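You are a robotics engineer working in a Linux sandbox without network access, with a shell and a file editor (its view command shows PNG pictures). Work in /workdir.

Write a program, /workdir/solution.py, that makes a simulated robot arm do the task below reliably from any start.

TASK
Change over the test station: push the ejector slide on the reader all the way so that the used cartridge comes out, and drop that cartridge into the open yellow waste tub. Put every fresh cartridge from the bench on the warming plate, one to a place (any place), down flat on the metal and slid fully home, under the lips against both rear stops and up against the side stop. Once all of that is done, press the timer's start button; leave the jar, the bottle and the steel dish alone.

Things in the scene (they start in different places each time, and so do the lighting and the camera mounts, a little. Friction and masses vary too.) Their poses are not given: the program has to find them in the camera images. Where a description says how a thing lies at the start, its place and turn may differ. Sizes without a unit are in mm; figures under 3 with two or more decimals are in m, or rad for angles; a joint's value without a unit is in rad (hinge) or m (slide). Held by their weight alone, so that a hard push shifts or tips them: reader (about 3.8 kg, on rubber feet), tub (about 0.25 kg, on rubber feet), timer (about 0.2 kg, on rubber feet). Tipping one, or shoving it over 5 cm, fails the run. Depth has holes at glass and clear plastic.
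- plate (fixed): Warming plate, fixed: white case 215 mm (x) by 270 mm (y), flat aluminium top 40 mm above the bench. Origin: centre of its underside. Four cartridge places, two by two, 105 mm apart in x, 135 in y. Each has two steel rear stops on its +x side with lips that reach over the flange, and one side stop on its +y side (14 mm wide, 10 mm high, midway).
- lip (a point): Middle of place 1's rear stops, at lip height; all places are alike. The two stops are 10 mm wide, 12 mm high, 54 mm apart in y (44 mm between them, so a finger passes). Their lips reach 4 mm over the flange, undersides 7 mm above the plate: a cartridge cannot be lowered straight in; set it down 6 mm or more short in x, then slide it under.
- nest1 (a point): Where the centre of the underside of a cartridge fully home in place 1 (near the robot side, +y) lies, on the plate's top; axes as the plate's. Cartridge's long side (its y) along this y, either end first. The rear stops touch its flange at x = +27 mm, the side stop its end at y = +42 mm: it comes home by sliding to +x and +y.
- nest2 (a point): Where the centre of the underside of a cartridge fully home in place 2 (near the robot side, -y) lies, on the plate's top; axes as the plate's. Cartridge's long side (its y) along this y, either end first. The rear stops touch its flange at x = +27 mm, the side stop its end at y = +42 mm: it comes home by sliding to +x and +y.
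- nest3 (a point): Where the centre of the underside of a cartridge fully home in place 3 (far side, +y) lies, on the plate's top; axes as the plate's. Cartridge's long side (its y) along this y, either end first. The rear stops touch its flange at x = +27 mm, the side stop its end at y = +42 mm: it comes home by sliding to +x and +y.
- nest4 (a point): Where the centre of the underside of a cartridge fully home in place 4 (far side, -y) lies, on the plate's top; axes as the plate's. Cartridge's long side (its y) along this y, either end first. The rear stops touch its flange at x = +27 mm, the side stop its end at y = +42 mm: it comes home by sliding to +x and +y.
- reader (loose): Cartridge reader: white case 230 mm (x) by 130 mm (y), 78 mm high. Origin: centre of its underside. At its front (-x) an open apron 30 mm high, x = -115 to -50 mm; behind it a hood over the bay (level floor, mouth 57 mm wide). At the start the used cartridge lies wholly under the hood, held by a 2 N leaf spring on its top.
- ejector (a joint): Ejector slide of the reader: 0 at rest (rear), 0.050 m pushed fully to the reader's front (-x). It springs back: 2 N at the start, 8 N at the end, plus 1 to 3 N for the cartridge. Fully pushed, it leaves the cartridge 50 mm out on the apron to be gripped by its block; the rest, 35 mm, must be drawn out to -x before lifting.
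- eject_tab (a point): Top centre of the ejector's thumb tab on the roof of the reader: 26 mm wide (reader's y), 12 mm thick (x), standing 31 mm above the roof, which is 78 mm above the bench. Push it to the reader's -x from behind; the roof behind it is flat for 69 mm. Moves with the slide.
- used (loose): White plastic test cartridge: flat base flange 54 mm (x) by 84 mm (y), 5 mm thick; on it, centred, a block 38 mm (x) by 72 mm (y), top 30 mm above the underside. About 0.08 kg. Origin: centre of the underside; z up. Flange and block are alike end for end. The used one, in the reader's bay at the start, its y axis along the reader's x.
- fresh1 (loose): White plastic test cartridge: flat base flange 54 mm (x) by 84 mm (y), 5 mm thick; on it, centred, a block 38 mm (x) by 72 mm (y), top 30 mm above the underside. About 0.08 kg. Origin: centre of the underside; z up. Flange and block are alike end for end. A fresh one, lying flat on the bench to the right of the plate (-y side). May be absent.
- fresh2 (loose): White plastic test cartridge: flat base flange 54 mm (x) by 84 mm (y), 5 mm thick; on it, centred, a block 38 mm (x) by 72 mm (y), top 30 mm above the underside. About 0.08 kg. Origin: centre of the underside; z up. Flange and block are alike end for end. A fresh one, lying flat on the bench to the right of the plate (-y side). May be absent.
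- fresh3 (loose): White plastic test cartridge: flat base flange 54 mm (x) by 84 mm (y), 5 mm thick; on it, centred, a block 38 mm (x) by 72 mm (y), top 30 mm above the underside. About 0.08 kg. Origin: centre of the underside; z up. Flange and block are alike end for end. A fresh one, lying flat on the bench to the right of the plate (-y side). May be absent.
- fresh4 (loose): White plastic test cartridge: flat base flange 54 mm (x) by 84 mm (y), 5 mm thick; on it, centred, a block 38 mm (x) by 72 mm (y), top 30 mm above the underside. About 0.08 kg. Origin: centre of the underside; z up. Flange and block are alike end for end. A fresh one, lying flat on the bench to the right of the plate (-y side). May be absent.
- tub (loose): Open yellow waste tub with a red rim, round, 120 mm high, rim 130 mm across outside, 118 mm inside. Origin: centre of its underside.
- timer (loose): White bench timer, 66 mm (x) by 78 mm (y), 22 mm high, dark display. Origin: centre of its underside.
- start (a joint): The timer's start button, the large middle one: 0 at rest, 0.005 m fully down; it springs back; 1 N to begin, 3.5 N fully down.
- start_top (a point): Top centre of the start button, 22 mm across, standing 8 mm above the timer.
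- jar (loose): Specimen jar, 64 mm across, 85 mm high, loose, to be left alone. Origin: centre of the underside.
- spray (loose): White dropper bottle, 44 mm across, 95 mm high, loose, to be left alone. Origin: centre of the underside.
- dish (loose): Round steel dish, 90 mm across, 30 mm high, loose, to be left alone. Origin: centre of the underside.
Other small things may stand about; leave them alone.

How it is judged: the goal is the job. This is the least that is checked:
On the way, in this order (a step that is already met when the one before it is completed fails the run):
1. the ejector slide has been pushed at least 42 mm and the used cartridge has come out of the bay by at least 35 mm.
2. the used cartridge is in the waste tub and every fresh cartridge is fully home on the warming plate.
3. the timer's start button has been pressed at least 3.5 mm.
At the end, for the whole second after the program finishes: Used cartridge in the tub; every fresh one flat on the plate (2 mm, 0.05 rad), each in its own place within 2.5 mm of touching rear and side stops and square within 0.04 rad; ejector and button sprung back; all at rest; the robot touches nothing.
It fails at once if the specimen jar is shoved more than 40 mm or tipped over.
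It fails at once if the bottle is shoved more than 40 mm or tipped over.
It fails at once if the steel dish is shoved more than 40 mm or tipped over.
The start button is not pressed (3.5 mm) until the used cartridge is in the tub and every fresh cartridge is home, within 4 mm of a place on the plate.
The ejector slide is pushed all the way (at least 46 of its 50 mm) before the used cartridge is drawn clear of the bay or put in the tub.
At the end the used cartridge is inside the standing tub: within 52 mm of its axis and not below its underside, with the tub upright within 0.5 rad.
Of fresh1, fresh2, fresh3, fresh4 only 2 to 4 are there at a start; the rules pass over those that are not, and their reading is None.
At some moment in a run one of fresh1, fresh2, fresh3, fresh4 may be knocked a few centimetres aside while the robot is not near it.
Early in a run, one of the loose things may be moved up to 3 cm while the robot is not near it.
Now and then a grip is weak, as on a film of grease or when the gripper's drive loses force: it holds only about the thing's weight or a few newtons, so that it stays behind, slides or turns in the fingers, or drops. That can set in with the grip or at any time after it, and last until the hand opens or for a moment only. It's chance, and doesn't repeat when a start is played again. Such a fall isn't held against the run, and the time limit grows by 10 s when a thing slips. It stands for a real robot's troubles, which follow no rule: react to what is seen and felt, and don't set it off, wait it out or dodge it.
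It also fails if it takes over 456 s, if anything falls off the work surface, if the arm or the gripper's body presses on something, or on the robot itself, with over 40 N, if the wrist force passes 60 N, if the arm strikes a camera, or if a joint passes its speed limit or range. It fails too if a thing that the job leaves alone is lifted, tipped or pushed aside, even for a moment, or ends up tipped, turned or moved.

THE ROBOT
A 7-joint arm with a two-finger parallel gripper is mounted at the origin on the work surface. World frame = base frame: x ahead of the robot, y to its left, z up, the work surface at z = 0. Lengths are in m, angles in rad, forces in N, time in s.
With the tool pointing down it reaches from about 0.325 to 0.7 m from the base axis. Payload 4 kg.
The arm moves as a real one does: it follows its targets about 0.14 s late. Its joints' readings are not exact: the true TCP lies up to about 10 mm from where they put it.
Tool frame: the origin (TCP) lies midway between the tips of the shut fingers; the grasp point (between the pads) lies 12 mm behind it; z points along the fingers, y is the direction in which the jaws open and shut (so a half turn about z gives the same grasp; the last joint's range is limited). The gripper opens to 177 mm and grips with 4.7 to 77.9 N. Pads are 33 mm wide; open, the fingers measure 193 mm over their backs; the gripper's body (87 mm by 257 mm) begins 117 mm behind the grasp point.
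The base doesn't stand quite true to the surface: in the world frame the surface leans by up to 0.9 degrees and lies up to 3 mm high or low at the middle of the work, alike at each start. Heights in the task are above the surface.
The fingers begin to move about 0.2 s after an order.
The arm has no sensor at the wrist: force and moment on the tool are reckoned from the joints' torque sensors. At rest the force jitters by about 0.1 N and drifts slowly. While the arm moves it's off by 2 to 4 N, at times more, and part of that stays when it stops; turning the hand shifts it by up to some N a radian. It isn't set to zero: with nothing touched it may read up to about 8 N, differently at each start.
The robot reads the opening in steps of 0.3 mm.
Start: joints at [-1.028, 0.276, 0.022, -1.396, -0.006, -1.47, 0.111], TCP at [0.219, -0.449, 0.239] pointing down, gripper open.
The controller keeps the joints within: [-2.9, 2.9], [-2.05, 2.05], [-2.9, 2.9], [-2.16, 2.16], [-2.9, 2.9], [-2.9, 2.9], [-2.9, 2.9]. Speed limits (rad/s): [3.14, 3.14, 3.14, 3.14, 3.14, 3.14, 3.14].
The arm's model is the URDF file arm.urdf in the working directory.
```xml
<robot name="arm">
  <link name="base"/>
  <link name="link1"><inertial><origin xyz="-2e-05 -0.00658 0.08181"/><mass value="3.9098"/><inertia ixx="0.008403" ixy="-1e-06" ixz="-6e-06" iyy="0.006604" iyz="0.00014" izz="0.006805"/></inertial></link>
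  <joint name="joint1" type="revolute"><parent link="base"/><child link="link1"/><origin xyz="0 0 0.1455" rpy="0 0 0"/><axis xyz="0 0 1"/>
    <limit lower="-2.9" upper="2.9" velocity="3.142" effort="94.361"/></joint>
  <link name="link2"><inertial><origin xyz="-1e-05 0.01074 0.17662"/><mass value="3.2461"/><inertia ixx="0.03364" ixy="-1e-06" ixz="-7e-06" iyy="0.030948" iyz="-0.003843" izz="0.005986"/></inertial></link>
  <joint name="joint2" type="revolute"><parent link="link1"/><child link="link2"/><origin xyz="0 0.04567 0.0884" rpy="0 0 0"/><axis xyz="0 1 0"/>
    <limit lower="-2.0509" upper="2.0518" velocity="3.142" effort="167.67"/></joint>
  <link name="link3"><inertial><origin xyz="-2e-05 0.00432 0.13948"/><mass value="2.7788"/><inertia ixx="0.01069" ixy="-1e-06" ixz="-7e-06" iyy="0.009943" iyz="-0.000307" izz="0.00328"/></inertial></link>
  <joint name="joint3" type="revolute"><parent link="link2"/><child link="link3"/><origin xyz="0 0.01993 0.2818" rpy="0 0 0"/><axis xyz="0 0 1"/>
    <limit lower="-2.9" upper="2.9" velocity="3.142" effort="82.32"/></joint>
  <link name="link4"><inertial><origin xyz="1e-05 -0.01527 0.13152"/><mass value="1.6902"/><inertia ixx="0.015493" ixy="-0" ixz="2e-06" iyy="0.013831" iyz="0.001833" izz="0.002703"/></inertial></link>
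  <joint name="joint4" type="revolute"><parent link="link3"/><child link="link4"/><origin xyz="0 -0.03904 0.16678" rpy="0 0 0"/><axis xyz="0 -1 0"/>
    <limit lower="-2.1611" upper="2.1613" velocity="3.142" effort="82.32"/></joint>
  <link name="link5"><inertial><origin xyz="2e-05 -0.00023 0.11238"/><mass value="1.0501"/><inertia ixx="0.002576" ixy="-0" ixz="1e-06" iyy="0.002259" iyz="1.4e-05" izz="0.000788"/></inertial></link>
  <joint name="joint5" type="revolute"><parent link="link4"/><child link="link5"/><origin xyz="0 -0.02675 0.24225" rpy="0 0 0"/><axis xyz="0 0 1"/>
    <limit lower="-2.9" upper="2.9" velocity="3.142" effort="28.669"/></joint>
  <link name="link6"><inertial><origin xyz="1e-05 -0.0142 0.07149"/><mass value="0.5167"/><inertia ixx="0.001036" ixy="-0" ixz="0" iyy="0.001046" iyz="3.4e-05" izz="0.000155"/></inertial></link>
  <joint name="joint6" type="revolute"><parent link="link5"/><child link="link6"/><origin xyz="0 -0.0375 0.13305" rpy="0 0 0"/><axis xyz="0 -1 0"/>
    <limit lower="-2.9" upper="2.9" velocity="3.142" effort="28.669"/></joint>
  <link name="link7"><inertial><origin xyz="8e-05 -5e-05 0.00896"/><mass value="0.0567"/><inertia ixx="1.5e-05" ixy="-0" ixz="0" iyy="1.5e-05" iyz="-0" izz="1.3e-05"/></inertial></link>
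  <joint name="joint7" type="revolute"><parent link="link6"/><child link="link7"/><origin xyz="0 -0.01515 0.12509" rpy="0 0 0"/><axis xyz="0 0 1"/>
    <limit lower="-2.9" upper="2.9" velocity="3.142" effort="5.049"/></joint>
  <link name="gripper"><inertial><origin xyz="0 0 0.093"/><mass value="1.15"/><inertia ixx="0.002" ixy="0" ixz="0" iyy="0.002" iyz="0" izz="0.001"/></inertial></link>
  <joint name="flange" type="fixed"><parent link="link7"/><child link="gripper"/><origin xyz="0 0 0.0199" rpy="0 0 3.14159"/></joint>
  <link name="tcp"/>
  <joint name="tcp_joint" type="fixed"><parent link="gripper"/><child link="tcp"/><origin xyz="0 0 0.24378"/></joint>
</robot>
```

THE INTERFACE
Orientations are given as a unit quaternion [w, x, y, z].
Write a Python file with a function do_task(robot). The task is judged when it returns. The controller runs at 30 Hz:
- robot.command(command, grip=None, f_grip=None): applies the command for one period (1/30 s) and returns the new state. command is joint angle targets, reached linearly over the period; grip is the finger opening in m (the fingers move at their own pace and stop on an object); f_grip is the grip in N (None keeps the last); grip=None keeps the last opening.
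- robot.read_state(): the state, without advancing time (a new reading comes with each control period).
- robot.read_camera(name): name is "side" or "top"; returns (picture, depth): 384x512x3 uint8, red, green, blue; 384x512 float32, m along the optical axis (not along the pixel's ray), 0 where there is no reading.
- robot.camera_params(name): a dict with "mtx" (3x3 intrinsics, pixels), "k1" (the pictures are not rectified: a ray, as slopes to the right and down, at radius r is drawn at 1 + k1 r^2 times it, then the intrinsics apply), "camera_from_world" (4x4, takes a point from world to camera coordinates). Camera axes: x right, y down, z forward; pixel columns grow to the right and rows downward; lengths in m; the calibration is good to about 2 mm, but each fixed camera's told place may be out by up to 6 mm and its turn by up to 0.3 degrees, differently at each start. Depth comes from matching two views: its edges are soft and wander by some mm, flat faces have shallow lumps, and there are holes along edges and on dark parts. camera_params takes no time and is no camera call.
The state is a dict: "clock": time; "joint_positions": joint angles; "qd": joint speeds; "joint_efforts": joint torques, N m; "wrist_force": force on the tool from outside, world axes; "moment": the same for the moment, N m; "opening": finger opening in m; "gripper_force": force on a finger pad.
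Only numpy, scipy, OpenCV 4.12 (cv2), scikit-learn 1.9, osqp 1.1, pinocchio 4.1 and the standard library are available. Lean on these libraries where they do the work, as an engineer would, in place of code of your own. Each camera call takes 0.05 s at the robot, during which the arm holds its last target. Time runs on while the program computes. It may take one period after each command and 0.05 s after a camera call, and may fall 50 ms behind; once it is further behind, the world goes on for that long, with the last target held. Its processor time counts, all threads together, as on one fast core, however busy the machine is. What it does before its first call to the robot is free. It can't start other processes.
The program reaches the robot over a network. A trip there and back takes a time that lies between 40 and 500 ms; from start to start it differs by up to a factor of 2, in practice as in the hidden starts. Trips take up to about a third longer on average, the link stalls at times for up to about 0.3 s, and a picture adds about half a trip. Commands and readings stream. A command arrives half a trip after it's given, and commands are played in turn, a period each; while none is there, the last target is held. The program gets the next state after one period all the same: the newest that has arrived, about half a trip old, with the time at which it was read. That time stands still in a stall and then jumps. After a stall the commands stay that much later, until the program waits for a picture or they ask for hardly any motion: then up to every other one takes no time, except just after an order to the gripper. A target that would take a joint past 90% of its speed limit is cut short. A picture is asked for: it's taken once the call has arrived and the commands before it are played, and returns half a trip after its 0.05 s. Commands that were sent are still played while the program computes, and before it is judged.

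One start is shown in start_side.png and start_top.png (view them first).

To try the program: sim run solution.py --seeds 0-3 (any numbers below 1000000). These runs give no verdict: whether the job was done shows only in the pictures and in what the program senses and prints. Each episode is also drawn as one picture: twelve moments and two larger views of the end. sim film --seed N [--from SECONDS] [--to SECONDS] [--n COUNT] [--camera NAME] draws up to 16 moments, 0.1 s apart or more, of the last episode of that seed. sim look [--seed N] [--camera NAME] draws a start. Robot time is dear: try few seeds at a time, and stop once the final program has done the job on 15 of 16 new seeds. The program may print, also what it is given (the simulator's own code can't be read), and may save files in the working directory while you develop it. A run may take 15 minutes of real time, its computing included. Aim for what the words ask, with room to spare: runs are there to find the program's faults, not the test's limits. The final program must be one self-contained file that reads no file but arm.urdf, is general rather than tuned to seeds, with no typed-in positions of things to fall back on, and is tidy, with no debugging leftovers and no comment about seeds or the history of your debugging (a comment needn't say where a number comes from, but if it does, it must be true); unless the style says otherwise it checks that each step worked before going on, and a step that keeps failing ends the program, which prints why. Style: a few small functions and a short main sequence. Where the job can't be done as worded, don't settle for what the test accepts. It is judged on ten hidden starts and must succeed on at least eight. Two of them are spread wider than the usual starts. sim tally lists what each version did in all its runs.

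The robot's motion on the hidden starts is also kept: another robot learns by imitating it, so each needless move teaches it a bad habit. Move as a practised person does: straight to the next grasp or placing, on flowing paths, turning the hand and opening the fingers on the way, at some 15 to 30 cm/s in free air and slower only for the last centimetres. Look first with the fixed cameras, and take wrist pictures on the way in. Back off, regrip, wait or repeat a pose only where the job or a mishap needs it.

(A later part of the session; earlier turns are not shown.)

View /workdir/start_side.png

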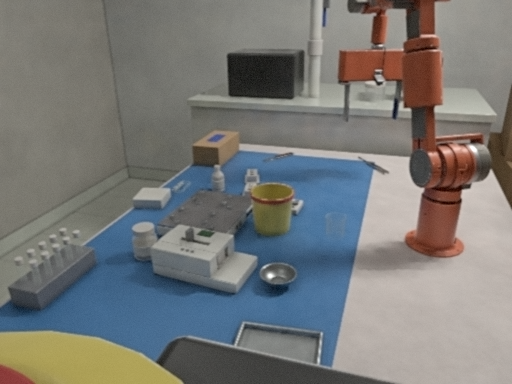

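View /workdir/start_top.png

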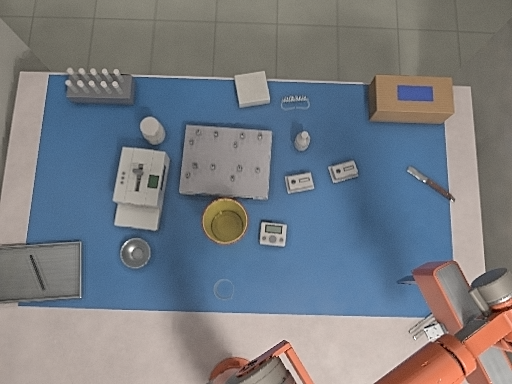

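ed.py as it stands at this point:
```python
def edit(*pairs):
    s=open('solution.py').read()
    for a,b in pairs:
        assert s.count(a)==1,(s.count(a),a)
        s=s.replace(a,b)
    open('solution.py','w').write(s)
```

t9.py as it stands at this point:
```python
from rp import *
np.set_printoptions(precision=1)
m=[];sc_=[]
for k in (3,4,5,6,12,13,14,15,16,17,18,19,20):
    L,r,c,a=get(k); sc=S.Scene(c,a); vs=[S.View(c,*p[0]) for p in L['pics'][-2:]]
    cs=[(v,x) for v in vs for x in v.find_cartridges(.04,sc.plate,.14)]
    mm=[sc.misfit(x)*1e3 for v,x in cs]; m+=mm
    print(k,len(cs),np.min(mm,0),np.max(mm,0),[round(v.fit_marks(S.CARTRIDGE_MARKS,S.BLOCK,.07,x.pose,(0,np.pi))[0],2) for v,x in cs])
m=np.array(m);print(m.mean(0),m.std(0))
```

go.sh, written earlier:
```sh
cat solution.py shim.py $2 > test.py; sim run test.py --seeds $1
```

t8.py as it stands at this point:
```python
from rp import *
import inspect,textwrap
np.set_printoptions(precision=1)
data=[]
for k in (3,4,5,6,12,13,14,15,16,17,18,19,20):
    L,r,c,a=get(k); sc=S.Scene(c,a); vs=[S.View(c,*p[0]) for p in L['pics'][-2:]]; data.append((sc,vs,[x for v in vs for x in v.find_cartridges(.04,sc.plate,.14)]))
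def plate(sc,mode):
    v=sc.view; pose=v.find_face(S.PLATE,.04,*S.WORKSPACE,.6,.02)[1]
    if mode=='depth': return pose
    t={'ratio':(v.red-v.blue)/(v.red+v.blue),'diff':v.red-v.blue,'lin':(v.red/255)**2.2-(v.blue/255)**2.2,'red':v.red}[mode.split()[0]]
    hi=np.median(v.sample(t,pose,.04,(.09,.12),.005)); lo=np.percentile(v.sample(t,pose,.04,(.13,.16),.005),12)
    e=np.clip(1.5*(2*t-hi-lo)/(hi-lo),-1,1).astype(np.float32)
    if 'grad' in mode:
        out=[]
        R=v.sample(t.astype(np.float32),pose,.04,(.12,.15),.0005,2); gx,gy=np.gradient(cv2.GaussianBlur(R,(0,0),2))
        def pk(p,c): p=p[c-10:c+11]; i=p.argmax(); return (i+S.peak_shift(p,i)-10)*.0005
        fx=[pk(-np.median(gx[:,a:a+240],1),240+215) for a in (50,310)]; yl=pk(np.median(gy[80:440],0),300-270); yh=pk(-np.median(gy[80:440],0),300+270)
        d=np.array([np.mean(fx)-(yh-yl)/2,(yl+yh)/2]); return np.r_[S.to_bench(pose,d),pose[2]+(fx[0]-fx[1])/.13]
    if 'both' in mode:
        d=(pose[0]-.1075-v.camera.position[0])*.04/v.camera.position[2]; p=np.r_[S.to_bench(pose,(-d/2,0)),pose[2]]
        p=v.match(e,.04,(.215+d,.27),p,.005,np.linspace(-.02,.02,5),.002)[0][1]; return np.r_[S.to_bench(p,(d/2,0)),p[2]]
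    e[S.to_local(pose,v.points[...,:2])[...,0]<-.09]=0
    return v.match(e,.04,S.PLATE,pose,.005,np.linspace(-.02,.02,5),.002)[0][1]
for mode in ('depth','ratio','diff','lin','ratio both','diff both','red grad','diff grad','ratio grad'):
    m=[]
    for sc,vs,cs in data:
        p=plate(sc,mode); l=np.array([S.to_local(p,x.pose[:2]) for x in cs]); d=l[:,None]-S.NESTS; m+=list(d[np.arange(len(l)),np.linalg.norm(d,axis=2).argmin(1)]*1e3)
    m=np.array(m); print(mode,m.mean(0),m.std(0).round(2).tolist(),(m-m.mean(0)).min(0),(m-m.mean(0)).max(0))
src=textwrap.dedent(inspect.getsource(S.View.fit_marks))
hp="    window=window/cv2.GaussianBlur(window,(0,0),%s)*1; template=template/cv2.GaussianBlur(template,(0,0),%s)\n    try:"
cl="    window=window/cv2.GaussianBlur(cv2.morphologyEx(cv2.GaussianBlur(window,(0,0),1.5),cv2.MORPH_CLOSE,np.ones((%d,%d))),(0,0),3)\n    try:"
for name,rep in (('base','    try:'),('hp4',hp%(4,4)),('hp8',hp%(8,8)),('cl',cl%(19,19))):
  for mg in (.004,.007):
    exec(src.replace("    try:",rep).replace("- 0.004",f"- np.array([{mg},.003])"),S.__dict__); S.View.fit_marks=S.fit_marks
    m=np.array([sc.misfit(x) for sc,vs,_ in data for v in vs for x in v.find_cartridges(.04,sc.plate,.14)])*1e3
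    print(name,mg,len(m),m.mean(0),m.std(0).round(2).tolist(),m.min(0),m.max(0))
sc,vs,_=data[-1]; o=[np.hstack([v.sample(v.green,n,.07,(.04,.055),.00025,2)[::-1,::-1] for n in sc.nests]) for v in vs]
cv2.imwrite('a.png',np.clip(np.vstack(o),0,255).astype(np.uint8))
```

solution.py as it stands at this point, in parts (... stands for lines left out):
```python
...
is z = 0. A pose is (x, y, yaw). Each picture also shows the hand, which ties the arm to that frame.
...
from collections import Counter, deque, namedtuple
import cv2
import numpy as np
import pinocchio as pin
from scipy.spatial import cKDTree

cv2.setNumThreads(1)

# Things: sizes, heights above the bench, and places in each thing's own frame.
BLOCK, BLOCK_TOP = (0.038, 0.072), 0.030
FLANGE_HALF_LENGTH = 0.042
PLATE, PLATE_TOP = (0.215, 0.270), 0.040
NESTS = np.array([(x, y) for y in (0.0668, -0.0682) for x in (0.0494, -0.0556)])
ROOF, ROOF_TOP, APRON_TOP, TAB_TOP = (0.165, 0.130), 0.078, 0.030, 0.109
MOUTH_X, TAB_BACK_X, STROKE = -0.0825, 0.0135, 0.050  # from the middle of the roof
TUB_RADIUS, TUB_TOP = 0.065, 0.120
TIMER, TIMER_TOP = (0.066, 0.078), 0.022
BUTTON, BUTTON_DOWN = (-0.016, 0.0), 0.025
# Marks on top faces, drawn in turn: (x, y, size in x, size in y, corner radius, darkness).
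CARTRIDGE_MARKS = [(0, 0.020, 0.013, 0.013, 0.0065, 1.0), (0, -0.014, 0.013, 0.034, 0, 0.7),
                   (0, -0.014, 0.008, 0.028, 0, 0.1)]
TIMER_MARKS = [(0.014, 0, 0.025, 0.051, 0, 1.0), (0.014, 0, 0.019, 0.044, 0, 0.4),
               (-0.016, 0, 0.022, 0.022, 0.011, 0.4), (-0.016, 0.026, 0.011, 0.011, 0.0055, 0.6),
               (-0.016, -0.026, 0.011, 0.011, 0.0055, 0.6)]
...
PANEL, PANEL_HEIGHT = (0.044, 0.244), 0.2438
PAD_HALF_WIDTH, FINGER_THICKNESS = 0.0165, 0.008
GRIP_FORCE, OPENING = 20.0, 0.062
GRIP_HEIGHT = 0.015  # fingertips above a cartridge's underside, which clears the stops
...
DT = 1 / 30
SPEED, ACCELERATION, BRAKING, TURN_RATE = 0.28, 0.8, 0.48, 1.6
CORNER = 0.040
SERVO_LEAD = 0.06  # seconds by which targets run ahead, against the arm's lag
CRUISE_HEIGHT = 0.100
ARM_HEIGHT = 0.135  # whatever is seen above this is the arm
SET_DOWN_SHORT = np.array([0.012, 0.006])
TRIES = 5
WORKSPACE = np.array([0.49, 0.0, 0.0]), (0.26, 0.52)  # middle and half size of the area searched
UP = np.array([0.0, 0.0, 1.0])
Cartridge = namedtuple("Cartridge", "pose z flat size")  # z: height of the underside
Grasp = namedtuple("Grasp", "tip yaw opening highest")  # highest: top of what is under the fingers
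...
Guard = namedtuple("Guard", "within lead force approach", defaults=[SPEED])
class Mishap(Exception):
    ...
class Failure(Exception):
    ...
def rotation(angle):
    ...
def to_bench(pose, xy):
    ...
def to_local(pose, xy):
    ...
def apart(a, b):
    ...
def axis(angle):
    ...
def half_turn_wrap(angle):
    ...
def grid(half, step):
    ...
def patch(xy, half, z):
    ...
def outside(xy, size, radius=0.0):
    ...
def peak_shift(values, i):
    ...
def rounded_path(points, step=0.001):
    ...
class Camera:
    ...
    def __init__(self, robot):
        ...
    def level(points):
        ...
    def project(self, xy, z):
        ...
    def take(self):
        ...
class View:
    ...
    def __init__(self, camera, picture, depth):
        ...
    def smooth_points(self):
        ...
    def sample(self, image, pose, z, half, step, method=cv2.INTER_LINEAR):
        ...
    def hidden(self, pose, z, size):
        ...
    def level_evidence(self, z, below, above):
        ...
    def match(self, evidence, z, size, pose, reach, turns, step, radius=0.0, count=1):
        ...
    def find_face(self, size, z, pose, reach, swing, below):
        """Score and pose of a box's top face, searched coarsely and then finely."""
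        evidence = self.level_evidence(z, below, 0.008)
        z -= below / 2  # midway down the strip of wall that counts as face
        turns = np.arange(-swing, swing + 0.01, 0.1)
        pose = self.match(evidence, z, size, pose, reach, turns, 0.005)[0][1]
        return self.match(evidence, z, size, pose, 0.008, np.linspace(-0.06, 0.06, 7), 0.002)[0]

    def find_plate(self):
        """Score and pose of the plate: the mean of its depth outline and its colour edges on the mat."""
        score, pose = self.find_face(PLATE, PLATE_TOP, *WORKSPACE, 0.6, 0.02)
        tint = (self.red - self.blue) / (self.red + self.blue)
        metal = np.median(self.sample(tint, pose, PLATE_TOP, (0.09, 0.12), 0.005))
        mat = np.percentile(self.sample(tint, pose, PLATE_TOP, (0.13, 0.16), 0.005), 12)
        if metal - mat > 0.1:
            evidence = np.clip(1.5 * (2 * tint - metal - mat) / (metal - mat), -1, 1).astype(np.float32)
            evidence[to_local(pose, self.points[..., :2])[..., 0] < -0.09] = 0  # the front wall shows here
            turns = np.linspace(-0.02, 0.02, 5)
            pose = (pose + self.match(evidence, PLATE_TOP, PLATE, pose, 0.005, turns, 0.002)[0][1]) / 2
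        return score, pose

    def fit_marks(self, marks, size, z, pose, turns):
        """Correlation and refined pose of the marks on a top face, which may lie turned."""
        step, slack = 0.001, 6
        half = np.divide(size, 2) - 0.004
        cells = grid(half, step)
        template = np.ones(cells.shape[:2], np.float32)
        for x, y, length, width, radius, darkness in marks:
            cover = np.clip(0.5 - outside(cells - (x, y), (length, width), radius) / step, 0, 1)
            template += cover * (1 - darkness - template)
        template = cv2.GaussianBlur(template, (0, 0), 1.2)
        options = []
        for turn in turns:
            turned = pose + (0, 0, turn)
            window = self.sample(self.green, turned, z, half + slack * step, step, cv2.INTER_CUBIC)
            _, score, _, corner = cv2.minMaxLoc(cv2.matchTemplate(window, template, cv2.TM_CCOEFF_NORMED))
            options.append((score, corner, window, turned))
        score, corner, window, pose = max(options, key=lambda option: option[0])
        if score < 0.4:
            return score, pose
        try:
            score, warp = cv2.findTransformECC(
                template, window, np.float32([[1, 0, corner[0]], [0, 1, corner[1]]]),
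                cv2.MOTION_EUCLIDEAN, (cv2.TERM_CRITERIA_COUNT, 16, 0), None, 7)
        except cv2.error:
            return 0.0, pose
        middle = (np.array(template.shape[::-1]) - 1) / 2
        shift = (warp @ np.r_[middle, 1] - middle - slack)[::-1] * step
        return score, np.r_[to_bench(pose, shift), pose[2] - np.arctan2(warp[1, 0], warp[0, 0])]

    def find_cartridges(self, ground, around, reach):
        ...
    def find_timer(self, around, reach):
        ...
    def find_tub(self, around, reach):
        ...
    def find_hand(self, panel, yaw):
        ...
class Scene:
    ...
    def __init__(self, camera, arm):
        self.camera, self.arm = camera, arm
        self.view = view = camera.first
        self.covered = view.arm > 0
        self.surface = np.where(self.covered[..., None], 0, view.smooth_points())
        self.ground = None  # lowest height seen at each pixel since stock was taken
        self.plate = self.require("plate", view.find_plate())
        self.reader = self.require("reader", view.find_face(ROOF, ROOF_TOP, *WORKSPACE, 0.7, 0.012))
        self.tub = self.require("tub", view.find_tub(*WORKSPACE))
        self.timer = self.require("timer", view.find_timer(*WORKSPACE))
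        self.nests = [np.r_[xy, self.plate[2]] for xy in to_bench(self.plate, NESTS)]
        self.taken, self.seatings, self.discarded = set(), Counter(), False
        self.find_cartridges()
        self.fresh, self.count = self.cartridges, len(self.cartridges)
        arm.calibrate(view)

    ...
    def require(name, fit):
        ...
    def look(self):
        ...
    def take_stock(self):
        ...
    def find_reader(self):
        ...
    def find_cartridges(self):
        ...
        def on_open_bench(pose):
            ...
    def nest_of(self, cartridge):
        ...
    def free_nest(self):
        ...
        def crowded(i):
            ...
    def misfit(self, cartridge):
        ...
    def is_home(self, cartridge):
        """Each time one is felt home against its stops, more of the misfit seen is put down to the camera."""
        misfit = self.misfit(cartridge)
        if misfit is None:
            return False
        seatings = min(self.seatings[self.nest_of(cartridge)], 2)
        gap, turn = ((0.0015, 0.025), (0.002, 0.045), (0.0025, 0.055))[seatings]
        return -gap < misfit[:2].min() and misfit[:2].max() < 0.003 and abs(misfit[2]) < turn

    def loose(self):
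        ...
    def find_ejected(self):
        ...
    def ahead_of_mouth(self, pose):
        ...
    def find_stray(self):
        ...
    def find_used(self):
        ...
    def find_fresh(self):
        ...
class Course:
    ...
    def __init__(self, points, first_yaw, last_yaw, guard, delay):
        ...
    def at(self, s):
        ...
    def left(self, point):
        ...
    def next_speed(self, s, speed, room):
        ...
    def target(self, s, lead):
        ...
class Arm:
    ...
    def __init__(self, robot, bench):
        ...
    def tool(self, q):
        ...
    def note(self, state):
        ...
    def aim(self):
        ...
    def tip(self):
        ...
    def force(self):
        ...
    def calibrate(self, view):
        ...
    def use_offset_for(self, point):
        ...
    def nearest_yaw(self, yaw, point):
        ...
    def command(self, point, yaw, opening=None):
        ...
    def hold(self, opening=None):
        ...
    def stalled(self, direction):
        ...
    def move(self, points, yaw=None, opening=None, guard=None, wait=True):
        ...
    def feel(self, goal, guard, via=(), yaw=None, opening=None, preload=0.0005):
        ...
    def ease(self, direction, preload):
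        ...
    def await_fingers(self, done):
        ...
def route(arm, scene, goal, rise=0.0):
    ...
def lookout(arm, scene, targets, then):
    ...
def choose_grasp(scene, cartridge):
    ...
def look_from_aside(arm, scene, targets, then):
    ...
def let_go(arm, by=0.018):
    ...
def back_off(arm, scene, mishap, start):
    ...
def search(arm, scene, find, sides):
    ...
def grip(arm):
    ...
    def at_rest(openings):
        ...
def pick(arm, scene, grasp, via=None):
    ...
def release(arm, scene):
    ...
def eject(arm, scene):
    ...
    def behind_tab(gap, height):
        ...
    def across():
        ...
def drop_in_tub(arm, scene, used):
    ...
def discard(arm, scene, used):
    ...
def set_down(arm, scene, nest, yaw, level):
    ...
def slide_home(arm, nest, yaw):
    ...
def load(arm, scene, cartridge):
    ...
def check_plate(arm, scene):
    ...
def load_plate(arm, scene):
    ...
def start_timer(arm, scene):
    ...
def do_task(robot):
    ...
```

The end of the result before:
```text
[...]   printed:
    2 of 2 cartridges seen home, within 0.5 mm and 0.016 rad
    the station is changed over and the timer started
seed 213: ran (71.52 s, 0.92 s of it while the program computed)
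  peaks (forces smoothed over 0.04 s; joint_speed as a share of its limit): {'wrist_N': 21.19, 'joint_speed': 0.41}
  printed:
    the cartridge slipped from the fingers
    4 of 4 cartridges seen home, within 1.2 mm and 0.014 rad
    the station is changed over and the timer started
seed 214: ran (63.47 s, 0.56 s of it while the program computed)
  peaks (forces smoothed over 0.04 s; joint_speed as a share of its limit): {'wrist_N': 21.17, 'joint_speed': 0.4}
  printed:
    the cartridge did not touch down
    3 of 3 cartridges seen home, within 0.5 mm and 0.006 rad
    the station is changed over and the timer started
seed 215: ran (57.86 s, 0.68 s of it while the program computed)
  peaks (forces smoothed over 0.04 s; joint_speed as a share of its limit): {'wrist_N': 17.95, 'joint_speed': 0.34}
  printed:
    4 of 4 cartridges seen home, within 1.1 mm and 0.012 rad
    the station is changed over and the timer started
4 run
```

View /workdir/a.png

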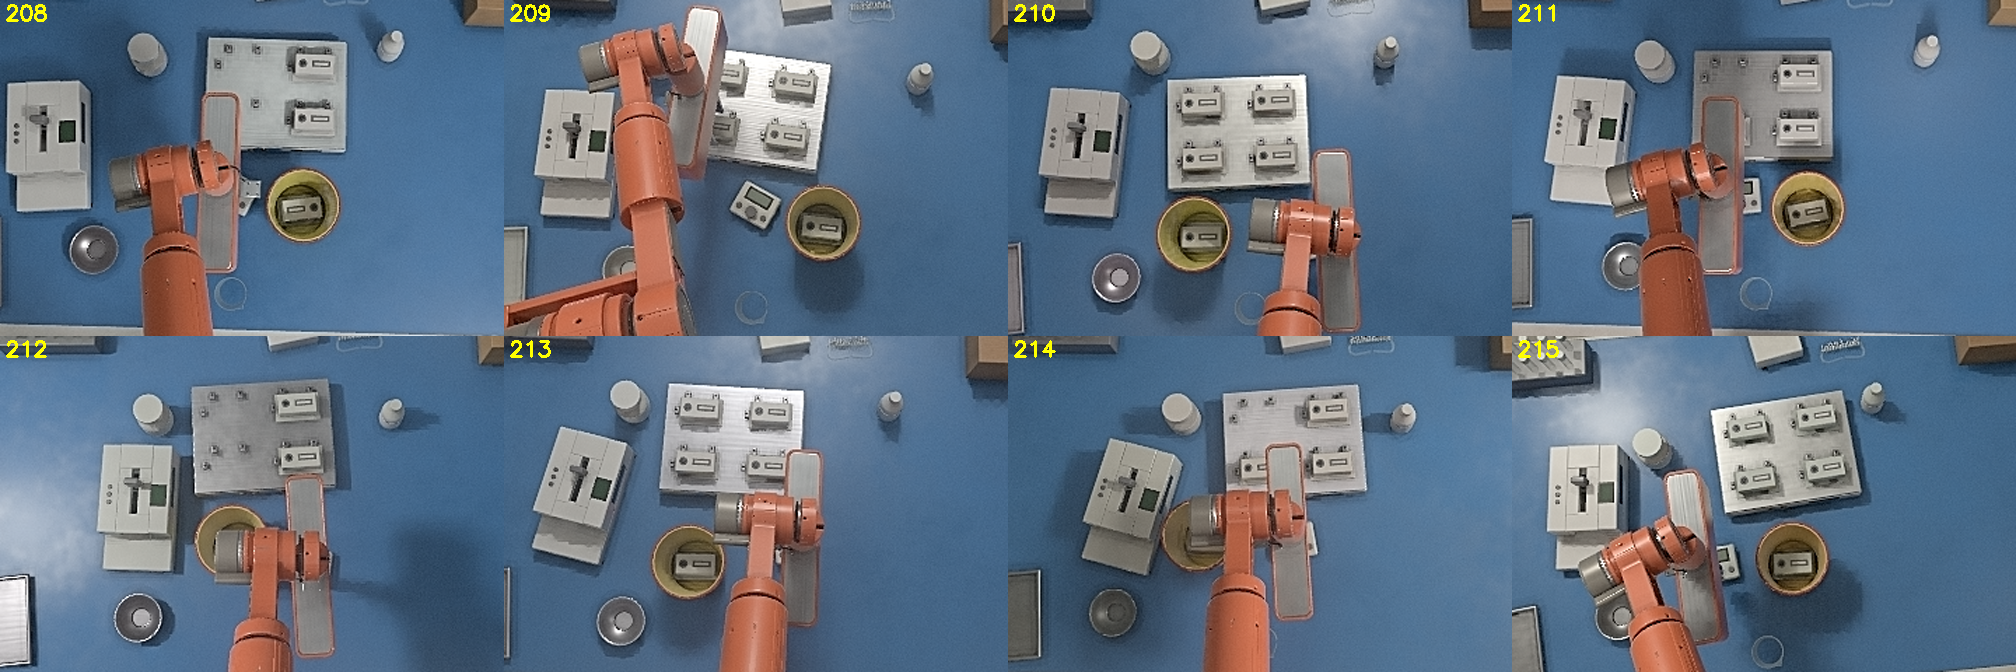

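```bash
cd /workdir && sh go.sh 209-209 vv.py | head -90; sh go.sh 214-214 vv.py | head -50
```

```text
seed 209: ran (117.94 s, 2.81 s of it while the program computed)
  peaks (forces smoothed over 0.04 s; joint_speed as a share of its limit): {'wrist_N': 24.75, 'joint_speed': 0.37}
  printed:
    0.4  look [ 230.9 -453.   240.5] 0.28 [ 6.4 -3.8 -5.6]
    0.4 n 4 plate [ 647.1   53.2 -100. ] reader [567.6 378.4  -9.6] tub [418.7 -84.8   0. ] timer [ 457.9   42.7 -463.2]
    4.7  look [603.2 383.  132.6] 0.27 [-2.2  0.2 -7.4]
    7.2  feel from 4.8 True past -1.6 [ 1.2 -3.2  2.5] dF [9.5 2.1 9.3] op 0.5
    8.1  look [560.6 376.9 112.7] 0.26 [ -1.1  -2.7 -10.6]
    8.2  ejected ('[-7.5 -3.4]', np.float64(0.0))
    10.7  look [458.  379.4  45.1] 0.26 [-2.4 -1.4 -9.5]
    14.7  look [424.6 -66.1 143. ] 0.31 [ 3.2  0.2 -5.2]
    18.5  look [ 642.9 -249.9   14.2] 0.28 [ 0.8 -1.5 -6.6]
    21.6  feel from 18.7 True past 0.6 [ 0.4  0.  -0.6] dF [ 0.2 -1.4  3.6] op 37.8
    22.2  feel from 21.6 True past -2.5 [ 0.  -2.5  0.2] dF [-1.3 -3.   1.8] op 37.8
    22.9  feel from 22.2 True past -2.6 [-3.4 -7.7  0.5] dF [-8.1  0.1  4.9] op 38.1
    23.3  look [703.7 114.9  54.8] 0.28 [ 3.1  1.6 -7.6]
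    28.0  look [ 466.5 -198.3   14.2] 0.29 [ 4.1 -0.8 -6.6]
    28.0    {0} T [ 457.4 -411.     0. ] [ 586.1 -422.7    0. ] N0[-2.   0.7 12.7]
    31.4  feel from 28.2 True past -0.0 [ 0.9 -0.5  0. ] dF [ 0.7 -1.6  5.3] op 38.1
    32.2  feel from 31.4 True past 0.2 [0.3 0.2 0.3] dF [-1.6 -3.   0.4] op 38.1
    33.1  feel from 32.2 True past 0.5 [-0.3 -8.2  0.3] dF [-7.5  0.   5.5] op 38.1
    33.5  look [599.2 125.1  54.4] 0.28 [ 2.8  1.1 -8.6]
    38.1  look [ 586.6 -422.3   14.9] 0.27 [ 2.4 -0.9 -6.8]
    38.2    {0, 1} T N1[-2.6  0.9 11.6] N0[-2.   0.8 13.8]
    41.3  feel from 38.3 True past -0.6 [ 0.2 -0.9  0.6] dF [-0.5 -0.1  4.6] op 37.8
    41.9  feel from 41.3 True past -0.2 [-0.5 -0.1  0.3] dF [ 0.4 -3.9  0.2] op 37.8
    42.8  feel from 41.9 True past -0.9 [-1.7 -7.9  0.5] dF [-9.4 -2.1  5.9] op 37.8
    43.2  look [688.8 -19.7  56.3] 0.27 [ 3.   1.1 -6.9]
    47.6  look [ 460.2 -412.6   14.9] 0.26 [ 5.8 -2.9 -6.9]
    47.6    {0, 1, 2} T N0[-2.   0.7 17.2] N2[-2.   0.1 13.9] N1[-2.6  0.8 11. ]
    50.7  feel from 47.8 True past -1.2 [-0.  -0.8  1.2] dF [-2.4 -0.4  7.5] op 37.8
    51.5  feel from 50.7 True past -1.1 [-1.  -1.   0.4] dF [ 1.2 -9.5 -5.8] op 37.8
    52.4  feel from 51.5 True past -0.7 [-1.6 -8.2  0.4] dF [-7.5  5.5  7.5] op 37.8
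    52.8  look [584.  -10.3  56.8] 0.27 [ 2.6  1.  -6.3]
    54.8  look [369.3  48.4  99.8] 0.25 [ 3.3 -1.1 -6.6]
    54.8    {0, 1, 2, 3} T N0[-2.   0.7 16.6] N1[-2.6  0.9 10.5] N2[-2.   0.1 13.4] N3[-2.4 -0.  11.3]
    58.2  look [686.7 -20.2  54.8] 0.27 [ 1.3 -0.8 -7.5]
    59.0  feel from 58.4 True past -0.5 [-0.6 -0.4  0.5] dF [ 0.4 -4.   2.7] op 38.1
    59.5  feel from 59.0 True past -1.5 [-2.3 -7.9  0.7] dF [-8.6 -1.5  6.6] op 38.1
    60.0  look [688.  -19.8  54.9] 0.27 [ 2.6  0.9 -6.9]
    62.5  look [369.2  50.3 100.7] 0.28 [ 3.3 -1.1 -6.2]
    62.5    {0, 1, 2, 3} T N0[-2.   0.7 15.6] N2[-2.   0.1 14.2] N1[-2.6  0.9 10.9] N3[-2.5  0.  10.4]
    65.7  look [595.8 126.   55.3] 0.27 [ 2.4  0.1 -7.9]
    65.8    {0, 1, 2, 3} T N2[-2.   0.1 13.9] N3[-2.4  0.  10.3]
    66.5  feel from 65.9 True past -0.6 [-0.4 -0.5  0.2] dF [ 0.1 -4.5  6. ] op 38.1
    67.0  feel from 66.5 True past 0.0 [-0.8 -7.8  0.3] dF [-5.9  0.5  2.9] op 38.1
    67.4  look [598.7 126.3  55.1] 0.26 [ 2.4  0.8 -8.8]
    67.4    {0, 1, 2, 3} T N2[-2.   0.1 14. ] N3[-2.4  0.   9.8]
    70.3  look [582.3  -8.8  55.3] 0.25 [ 2.   0.3 -6.5]
    71.1  feel from 70.6 True past -0.5 [ 0.1 -0.5  0.3] dF [ 0.3 -2.9  2.4] op 38.1
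    71.6  feel from 71.1 True past -1.4 [-2.2 -7.8  0.4] dF [-9.  -2.   9.1] op 38.1
    72.0  look [583.8  -8.3  55.2] 0.25 [ 2.7  2.  -6.6]
    74.1  look [368.9  50.4 100.5] 0.25 [ 3.1 -1.  -6.4]
    74.1    {0, 1, 2, 3} T N1[-2.7  0.9 15.8] N0[-2.   0.7 14.9] N3[-2.4  0.  11.7] N2[-2.   0.1 14.8]
    77.2  look [595.9 126.3  54.9] 0.29 [ 2.6  0.1 -8.7]
    77.3    {0, 1, 2, 3} T N2[-2.   0.1 15.2] N3[-2.4  0.   8.6]
    78.0  feel from 77.4 True past -0.5 [-0.4 -0.4  0.2] dF [-2.1 -2.4  5. ] op 38.1
    78.7  feel from 78.0 True past 0.1 [-0.7 -7.8  0.2] dF [-8.8 -0.2  6.5] op 38.1
    79.1  look [598.8 126.8  54.9] 0.28 [ 3.   1.2 -8.9]
    79.2    {0, 1, 2, 3} T N3[-2.4  0.   8.1] N2[-2.   0.1 14. ]
    80.8  look [519.7 175.  101.1] 0.32 [ 4.5 -0.4 -7. ]
    80.9    {0, 1, 2, 3} T N2[-2.   0.1 13.9] N0[-2.1  0.7 11.8] N1[-2.8  0.9 16.5] N3[-2.4 -0.   9.5]
    83.8  look [700.8 115.5  55.1] 0.31 [ 2.3  0.9 -7.9]
    83.9    {0, 1, 2, 3} T N2[-2.   0.1 17.7] N3[-2.5 -0.   9.9]
    84.7  feel from 84.2 True past -0.5 [-0.3 -0.5  0.3] dF [-1.1 -4.   5.4] op 38.1
    85.2  feel from 84.7 True past 0.0 [-0.8 -7.9  0.6] dF [-4.8  0.3  2.9] op 38.1
    85.6  look [703.1 115.9  55.1] 0.27 [ 2.2  1.5 -7.8]
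    85.7    {0, 1, 2, 3} T N2[-2.   0.1 14.7] N3[-2.4  0.   9.8]
    87.5  look [543.5 175.4 100.7] 0.26 [ 2.4  0.6 -7.3]
    87.6    {0, 1, 2, 3} T N3[-2.4 -0.   8.4] N2[-2.   0.1 14.8] N1[-2.8  0.9 19.2] N0[-2.   0.7  9.5]
    90.0  look [595.7 126.5  55.2] 0.25 [ 2.5  0.  -8.1]
    90.0    {0, 1, 2, 3} T N3[-2.4  0.   8.7] N2[-2.   0.1 14.5]
    90.8  feel from 90.3 True past -0.3 [-0.3 -0.3  0.1] dF [-0.1 -3.6  6.1] op 38.1
    91.5  feel from 90.8 True past 0.2 [-0.5 -7.8  0.2] dF [-7.7 -2.   5.6] op 38.1
    91.9  look [598.9 127.   55. ] 0.27 [ 2.8  1.1 -8.7]
    92.0    {0, 1, 2, 3} T N2[-2.1  0.1 15.2] N3[-2.4  0.  10.1]
    93.5  look [517.6 175.4 100.1] 0.29 [-0.2  0.7 -7.7]
    93.6    {0, 1, 2, 3} T N2[-2.   0.1 14.1] N1[-2.7  0.8 16.2] N3[-2.4  0.   9.7] N0[-2.   0.7 10.1]
    96.0  look [595.8 126.3  55.2] 0.26 None
    96.0    {0, 1, 2, 3} T N2[-2.   0.1 14.3] N3[-2.4  0.   9.4]
    96.8  feel from 96.2 True past -0.5 [-0.4 -0.4  0.2] dF [-1.3 -4.   6.8] op 38.1
    97.4  feel from 96.8 True past 0.2 [-0.6 -7.8  0.2] dF [-5.2 -1.7  2.8] op 38.1
    97.8  look [598.9 126.8  54.9] 0.27 [ 3.1  1.3 -8.8]
    97.9    {0, 1, 2, 3} T N2[-2.   0.1 14.3] N3[-2.4  0.   9.8]
    99.6  look [518.5 175.3 100.1] 0.34 [ 2.9  0.3 -7.1]
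    99.7    {0, 1, 2, 3} T N3[-2.4  0.   8.2] N0[-2.   0.7 10. ] N2[-2.   0.1 12.1] N1[-2.7  0.8 12. ]
    102.1  look [595.9 126.1  55.2] 0.30 [ 2.6  0.1 -8.2]
    102.2    {0, 1, 2, 3} T N3[-2.4  0.   9.4] N2[-2.   0.1 13.8]
    103.0  feel from 102.4 True past -0.6 [-0.3 -0.5  0.3] dF [-1.5 -4.2  7.4] op 38.1
    103.6  feel from 103.0 True past 0.2 [-0.6 -8.   0.3] dF [-4.9  0.   3.7] op 38.1
seed 214: ran (54.77 s, 0.77 s of it while the program computed)
  peaks (forces smoothed over 0.04 s; joint_speed as a share of its limit): {'wrist_N': 24.98, 'joint_speed': 0.4}
  printed:
    0.6  look [ 226.6 -448.   240. ] 0.28 [ 1.9  0.7 -2.8]
    0.6 n 3 plate [646.4  -9.5  80. ] reader [ 541.5  292.5 -255.3] tub [451.2 153.3   0. ] timer [455.2 -14.9 190.2]
    4.7  look [575.2 283.8 134.4] 0.36 [-7.8  3.7 -2.4]
    7.3  feel from 4.7 True past -1.4 [ 0.2 -2.5  3.8] dF [ 9.4 -0.6 10.2] op 0.5
    8.6  look [535.3 294.1 112.5] 0.42 [-7.9  3.1 -7.2]
    8.7  ejected ('[-8.3  1. ]', np.float64(0.0))
    12.0  look [439.1 317.4  45.9] 0.43 [-7.1 -0.2 -4.3]
    15.3  look [454.  174.3 139.4] 0.47 [-4.4  5.8 -3.4]
    20.6  look [ 620.9 -265.7   14.5] 0.47 [-1.9  4.4 -4.4]
    23.6  feel from 20.8 True past -0.2 [0.4 0.5 0.2] dF [1.5 0.5 4. ] op 37.8
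    24.6  feel from 23.6 True past -0.8 [ 0.2 -0.8  0.2] dF [-0.8 -2.7  1.7] op 37.8
    25.7  feel from 24.6 True past -1.3 [-0.6 -8.2  0.4] dF [-4.9 -0.5  2.9] op 37.8
    26.4  look [586.5  54.3  55.7] 0.46 [-3.7  4.8 -1.1]
    31.5  look [ 588.6 -404.    14.8] 0.46 [-0.9  4.2 -4.6]
    31.6    {1} T N1[-0.4 -0.1  1.8]
    34.5  feel from 31.7 True past -2.3 [ 0.2 -1.   2.3] dF [0.1 0.  4. ] op 37.8
    35.5  feel from 34.5 True past -1.8 [ 0.8 -1.8  0.1] dF [ 1.3 -3.5  3.6] op 37.8
    36.8  feel from 35.5 True past -0.4 [ 0.2 -8.1  0.4] dF [-7.7 -0.2 -3.5] op 37.8
    37.5  look [702.5 -71.7  55.9] 0.45 [-2.9  2.5 -1.1]
    42.4  look [ 463.9 -402.5   15.4] 0.45 [ 0.4  2.8 -4. ]
    42.4    {1, 2} T N1[-0.2 -0.1  4. ] N2[ 0.1 -0.5 -6.3]
    45.3  feel from 42.5 True past -3.0 [0.5 0.6 3. ] dF [-1.1  3.  15.9] op 37.8
    46.0  feel from 45.3 True past -5.4 [ 1.1 -5.3 -0.2] dF [ 0.5 -2.9 -1.5] op 37.8
    47.0  feel from 46.0 True past -0.7 [-0.2 -6.   0.2] dF [-3.2 -4.7 -8.8] op 37.8
    47.8  look [596.5 -81.4  56.2] 0.46 [-4.2  3.9 -2. ]
    50.1  look [368.  -19.7 100.8] 0.47 [-0.6  3.2 -2.3]
    50.2    {1, 2, 3} T N1[-0.2 -0.1  3.3] N3[-0.1 -0.4  1.1] N2[ 0.1 -0.5 -6.5]
    50.2 3 of 3 cartridges seen home, within 0.5 mm and 0.006 rad
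    51.8  feel from 50.2 True past -1.8 [2.6 1.8 1.8] dF [-0.4  3.  13. ] op 0.5
    53.2  look [438.7 -17.6  72.4] 0.47 [-2.2  3.8 -6.9]
    53.2    {1, 2, 3} T N2[ 0.1 -0.5 -5.5] N3[-0.  -0.4  0.5]
    53.2 the station is changed over and the timer started
    53.2 log 23
seed 214 drawn, picture: /workdir/pics/film_58_214.png
1 run
```

```bash
cd /workdir && python - <<'E'
s=open('t8.py').read()
s=s[:s.index('src=textwrap')].replace('18,19,20)','18,19,20,21,22,23)').replace("vs=[S.View(c,*p[0]) for p in L['pics'][-2:]]","vs=[S.View(c,*p[0]) for p in (L['pics'][-2:] if k!=22 else L['pics'][13:14])]")
s=s.replace("m+=list(d[np.arange(len(l)),np.linalg.norm(d,axis=2).argmin(1)]*1e3)","m.append(np.mean(d[np.arange(len(l)),np.linalg.norm(d,axis=2).argmin(1)]*1e3,0))")
s+="    print('   ',m[:,0])\n"
s+='''
o=[]
for sc,_,_ in data[-4:]:
    v=sc.view; I=np.dstack([v.sample(x,sc.plate,.04,(.135,.16),.0007,2)[::-1,::-1] for x in (v.blue,v.green,v.red)]); h=cv2.applyColorMap(np.clip(np.nan_to_num(v.sample(v.height,sc.plate,.04,(.135,.16),.0007)[::-1,::-1])/.06*255,0,255).astype(np.uint8),cv2.COLORMAP_TURBO)
    o.append(np.vstack([np.clip(I,0,255).astype(np.uint8),h]))
cv2.imwrite('a.png',np.hstack(o))
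'''
open('t13.py','w').write(s)
E
python t13.py
```

View /workdir/a.png

```text
depth [ 0.4 -0.3] [0.5, 0.33] [-0.8 -0.5] [1.  0.5]
    [-0.3 -0.1  1.5  0.3  0.3  1.2 -0.  -0.1 -0.2  0.7  0.5  1.   0.6  0.5  0.8  0.2]
ratio [-0.8  0.3] [1.29, 0.44] [-4.6 -0.5] [0.9 1. ]
    [-0.4 -0.5  0.  -0.9  0.2 -0.8 -0.7 -1.1  0.2 -0.2 -0.2 -0.2 -1.8 -0.  -5.3 -0.3]
diff [-2.3  0.8] [1.84, 1.01] [-3.2 -1.8] [2.7 1.4]
    [-2.6 -4.3  0.5 -0.4 -1.2 -3.2 -3.6 -1.9  0.  -0.4 -3.9 -5.1 -0.9 -3.1 -5.4 -0.5]
lin [-3.7  2.5] [2.2, 4.05] [-3.1 -8.1] [4.5 3.9]
    [-6.8 -6.6  0.9 -1.  -3.8 -5.2 -5.7 -4.  -1.9 -1.5 -5.1 -5.4 -1.8 -5.5 -3.8 -1.4]
ratio both [-0.3  0.3] [0.48, 0.45] [-1.1 -0.6] [0.8 1. ]
    [-0.1 -0.7 -0.4 -0.4 -0.5 -0.1  0.4 -0.5  0.5 -0.7  0.3  0.2 -1.3 -0.  -0.9 -0.1]
diff both [0.4 0.9] [0.86, 0.98] [-1.5 -1.7] [1.4 1.4]
    [-0.3 -1.1  1.3  1.8 -0.2 -0.4  0.1  0.9  1.6  1.1 -0.7 -0.6  0.8  0.7 -0.3  1. ]
red grad [0.3 0. ] [0.64, 0.39] [-1.3 -0.8] [1.1 0.8]
    [ 0.3  0.7  1.4  0.   0.4 -0.8  0.6 -0.6  0.5  1.1  0.3  0.4 -0.2  0.4 -1.1  0.7]
diff grad [1.2 0.6] [0.63, 0.61] [-1.2 -0.6] [1.2 1.6]
    [0.  0.8 1.8 1.2 0.6 1.2 2.2 1.3 1.7 1.7 0.8 0.3 1.3 0.7 2.4 1.1]
ratio grad [0.3 0.3] [0.33, 0.38] [-0.4 -0.7] [0.9 0.6]
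    [ 0.2  0.3  1.2  0.4  0.6 -0.1  0.   0.1  0.2  0.8  0.1  0.1  0.   0.3 -0.   0.4]
```

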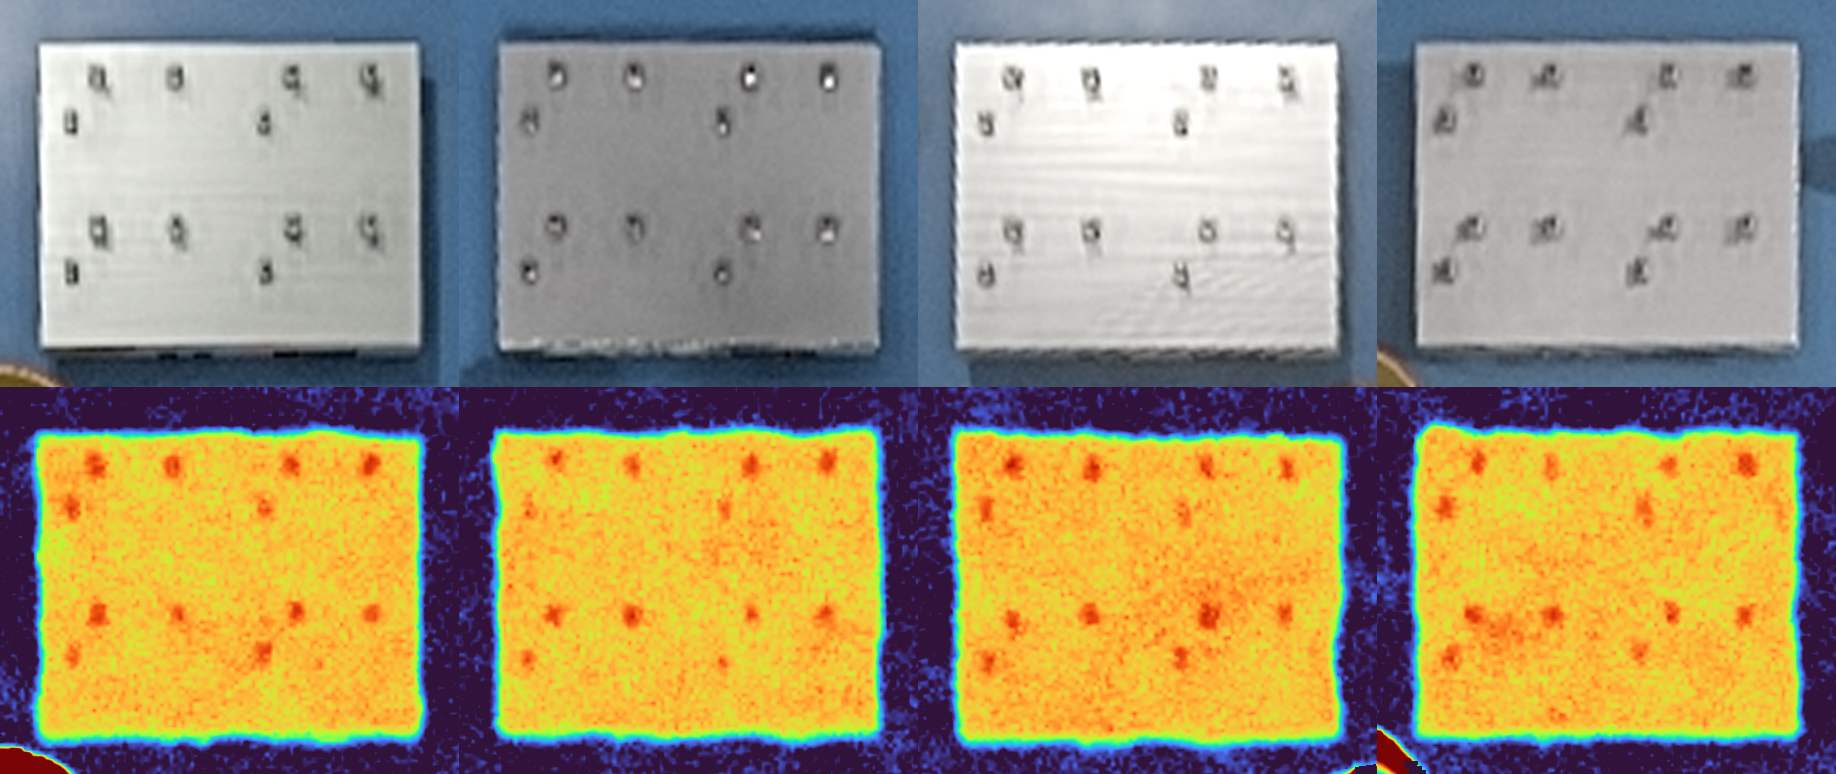

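```bash
cd /workdir && python - <<'E'
from ed import edit
s=open('solution.py').read()
a=s.index('    def find_plate(self):'); b=s.index('    def fit_marks(')
edit((s[a:b],''),
('view.find_plate())','view.find_face(PLATE, PLATE_TOP, *WORKSPACE, 0.6, 0.02))'),
('for y in (0.0668, -0.0682) for x in (0.0494, -0.0556)','for y in (0.0665, -0.0685) for x in (0.0497, -0.0553)'),
('(0.0025, 0.055))','(0.003, 0.055))'))
E
sed -i 's/18,19,20)/18,19,20,21,22,23)/' t9.py; python t9.py | cut -c1-60; sh go.sh 208-208 vv.py | grep -E "seed|peaks|feel|not|slip|home|stop|N[0-3]"; sh go.sh 210-210 vv.py | grep -E "seed|peaks|feel|not|slip|home|stop"
```

```text
3 6 [ -0.8  -0.7 -12.8] [-0.3  0.2  2.1] [0.97, 0.92, 0.95, 
4 4 [ -0.4  -0.5 -11.1] [-0.3  0.2  1.6] [0.93, 0.95, 0.96, 
5 8 [ 1.  -0.9 -9.8] [ 1.4 -0.2 10. ] [0.94, 0.94, 0.94, 0.9
6 7 [-0.1  0.3 -1.7] [0.1 0.8 8.8] [0.98, 0.96, 0.96, 0.97, 
12 4 [ -0.2   0.1 -17.3] [ 0.1  0.2 -2.7] [0.96, 0.92, 0.93,
13 4 [ 0.7  0.2 -2.7] [1.2 0.6 3. ] [0.93, 0.9, 0.9, 0.93]
14 6 [ -0.8  -0.2 -23. ] [  0.6   0.7 -19.2] [0.96, 0.96, 0.
15 5 [-0.8  0.2 11.1] [-0.2  0.6 18.9] [0.97, 0.96, 0.97, 0.
16 4 [ -0.6  -0.6 -11.6] [ -0.4   0.1 -10.4] [0.96, 0.96, 0.
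17 3 [ 0.2 -0.  -1.3] [0.4 0.3 9.4] [0.97, 0.97, 0.97]
18 7 [ -0.3  -0.5 -30.6] [ 0.5  0.4 -8.2] [0.93, 0.93, 0.92,
19 8 [  0.4   0.  -14.1] [1.  0.8 7. ] [0.93, 0.96, 0.93, 0.
20 7 [ -0.2  -0.6 -11.4] [ 0.6  0.1 33.5] [0.93, 0.92, 0.88,
21 7 [ -0.7  -0.9 -21.2] [ 1.  -0.1 -9.1] [0.94, 0.92, 0.92,
22 4 [ 0.8 -0.8 13.4] [ 1.2 -0.1 19.1] [0.94, 0.96, 0.96, 0.
23 5 [-0.1 -0.6 -8.2] [ 0.  -0.   1.6] [0.97, 0.97, 0.96, 0.
[ 0.2 -0.  -3.3] [ 0.6  0.5 13.3]
seed 208: ran (51.34 s, 0.85 s of it while the program computed)
  peaks (forces smoothed over 0.04 s; joint_speed as a share of its limit): {'wrist_N': 20.58, 'joint_speed': 0.65}
    7.2  feel from 5.0 True past -2.5 [ 2.4 -3.7  2.7] dF [10.3  2.4  9.3] op 0.5
    22.1  feel from 19.3 True past -1.6 [ 0.4 -0.3  1.6] dF [-2.1  0.3  5.5] op 37.8
    22.9  feel from 22.1 True past -2.9 [ 0.5 -2.9  0.2] dF [ 0.6 -4.7  1.8] op 37.8
    24.0  feel from 22.9 True past 1.7 [ 1.7 -8.1  0.4] dF [-3.7 -1.5 -4.2] op 37.8
    29.2    {2} T N2[ 0.4  0.2 -7.2]
    32.0  feel from 29.3 True past -1.3 [0.5 0.3 1.3] dF [-0.6  2.   8.8] op 37.8
    33.0  feel from 32.0 True past 0.8 [0.5 0.8 0. ] dF [ 0.5 -4.   0.3] op 37.8
    34.0  feel from 33.0 True past 0.6 [ 0.7 -8.1  0.3] dF [-5.4 -3.6 -3.8] op 37.8
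    36.7    {3} T N3[ 0.4 -0.5 -9.5] [ 653.2 -138.8   40. ]
    42.4  feel from 40.8 True past -0.0 [0.6 0.9 0. ] dF [0.3 2.2 3.9] op 38.1
    43.5  feel from 42.4 True past -0.1 [ 0.5 -0.  -0.2] dF [-0.4 -5.3  5.4] op 37.8
    44.4  feel from 43.5 True past 0.1 [ 0.1 -8.   0.1] dF [-4.4 -3.  -4.6] op 37.8
    47.4    {2, 3} T N2[  0.4   0.1 -11.6] N3[ 0.4 -0.6 -9.9]
    47.4 2 of 2 cartridges seen home, within 0.6 mm and 0.012 rad
    48.7  feel from 47.4 True past -0.8 [0.3 1.  0.8] dF [-2.7  3.  14.3] op 0.5
    49.9    {2, 3} T N3[ 0.4 -0.6 -8.6] N2[  0.4   0.1 -12.3]
seed 208 drawn, picture: /workdir/pics/film_59_208.png
seed 210: ran (69.36 s, 0.93 s of it while the program computed)
  peaks (forces smoothed over 0.04 s; joint_speed as a share of its limit): {'wrist_N': 22.21, 'joint_speed': 0.45}
    7.3  feel from 5.0 True past -1.3 [ 0.6 -2.9  2.7] dF [9.7 1.4 8.2] op 0.5
    22.8  feel from 19.9 True past -1.1 [ 0.7 -0.8  1.1] dF [-1.3 -0.   6.8] op 37.8
    23.7  feel from 22.8 True past -2.2 [-0.1 -2.2  0.4] dF [-0.2 -4.4 -2. ] op 37.8
    24.5  feel from 23.7 True past -1.4 [-1.2 -8.1  0.5] dF [-5.9 -1.3  5.5] op 37.8
    32.9  feel from 30.0 True past -1.1 [0.3 0.5 1.1] dF [-0.4 -0.3  5.3] op 37.8
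    33.9  feel from 32.9 True past 1.2 [-0.4  1.2  0.3] dF [-0.3 -8.8 -0.2] op 37.8
    34.9  feel from 33.9 True past 0.7 [ 0.9 -8.2  0.4] dF [-5.1  0.7  5. ] op 37.8
    43.6  feel from 40.7 True past -1.3 [0.5 0.2 1.3] dF [-0.4  0.2  4.5] op 37.8
    44.5  feel from 43.6 True past -1.3 [ 0.4 -1.3  0. ] dF [ 1.3 -3.8  1.7] op 37.8
    45.5  feel from 44.5 True past 0.0 [ 0.2 -8.   0.5] dF [-7.7 -1.6 -0.5] op 37.8
    55.3  feel from 50.9 False past 6.6 [ 0.   0.1 -6.6] dF [-0.4 -0.9  1.8] op 38.1
    55.3 the cartridge did not touch down
    61.4  feel from 60.6 True past 0.6 [0.1 0.6 0.1] dF [ 0.6 -4.3  2.5] op 38.1
    62.4  feel from 61.4 True past 0.6 [ 0.8 -8.   0.4] dF [-4.3 -7.3  7.9] op 38.1
    65.1 4 of 4 cartridges seen home, within 0.5 mm and 0.013 rad
    66.6  feel from 65.1 True past -0.4 [0.5 0.4 0.4] dF [-3.3  1.  18.9] op 0.5
seed 210 drawn, picture: /workdir/pics/film_60_210.png
```

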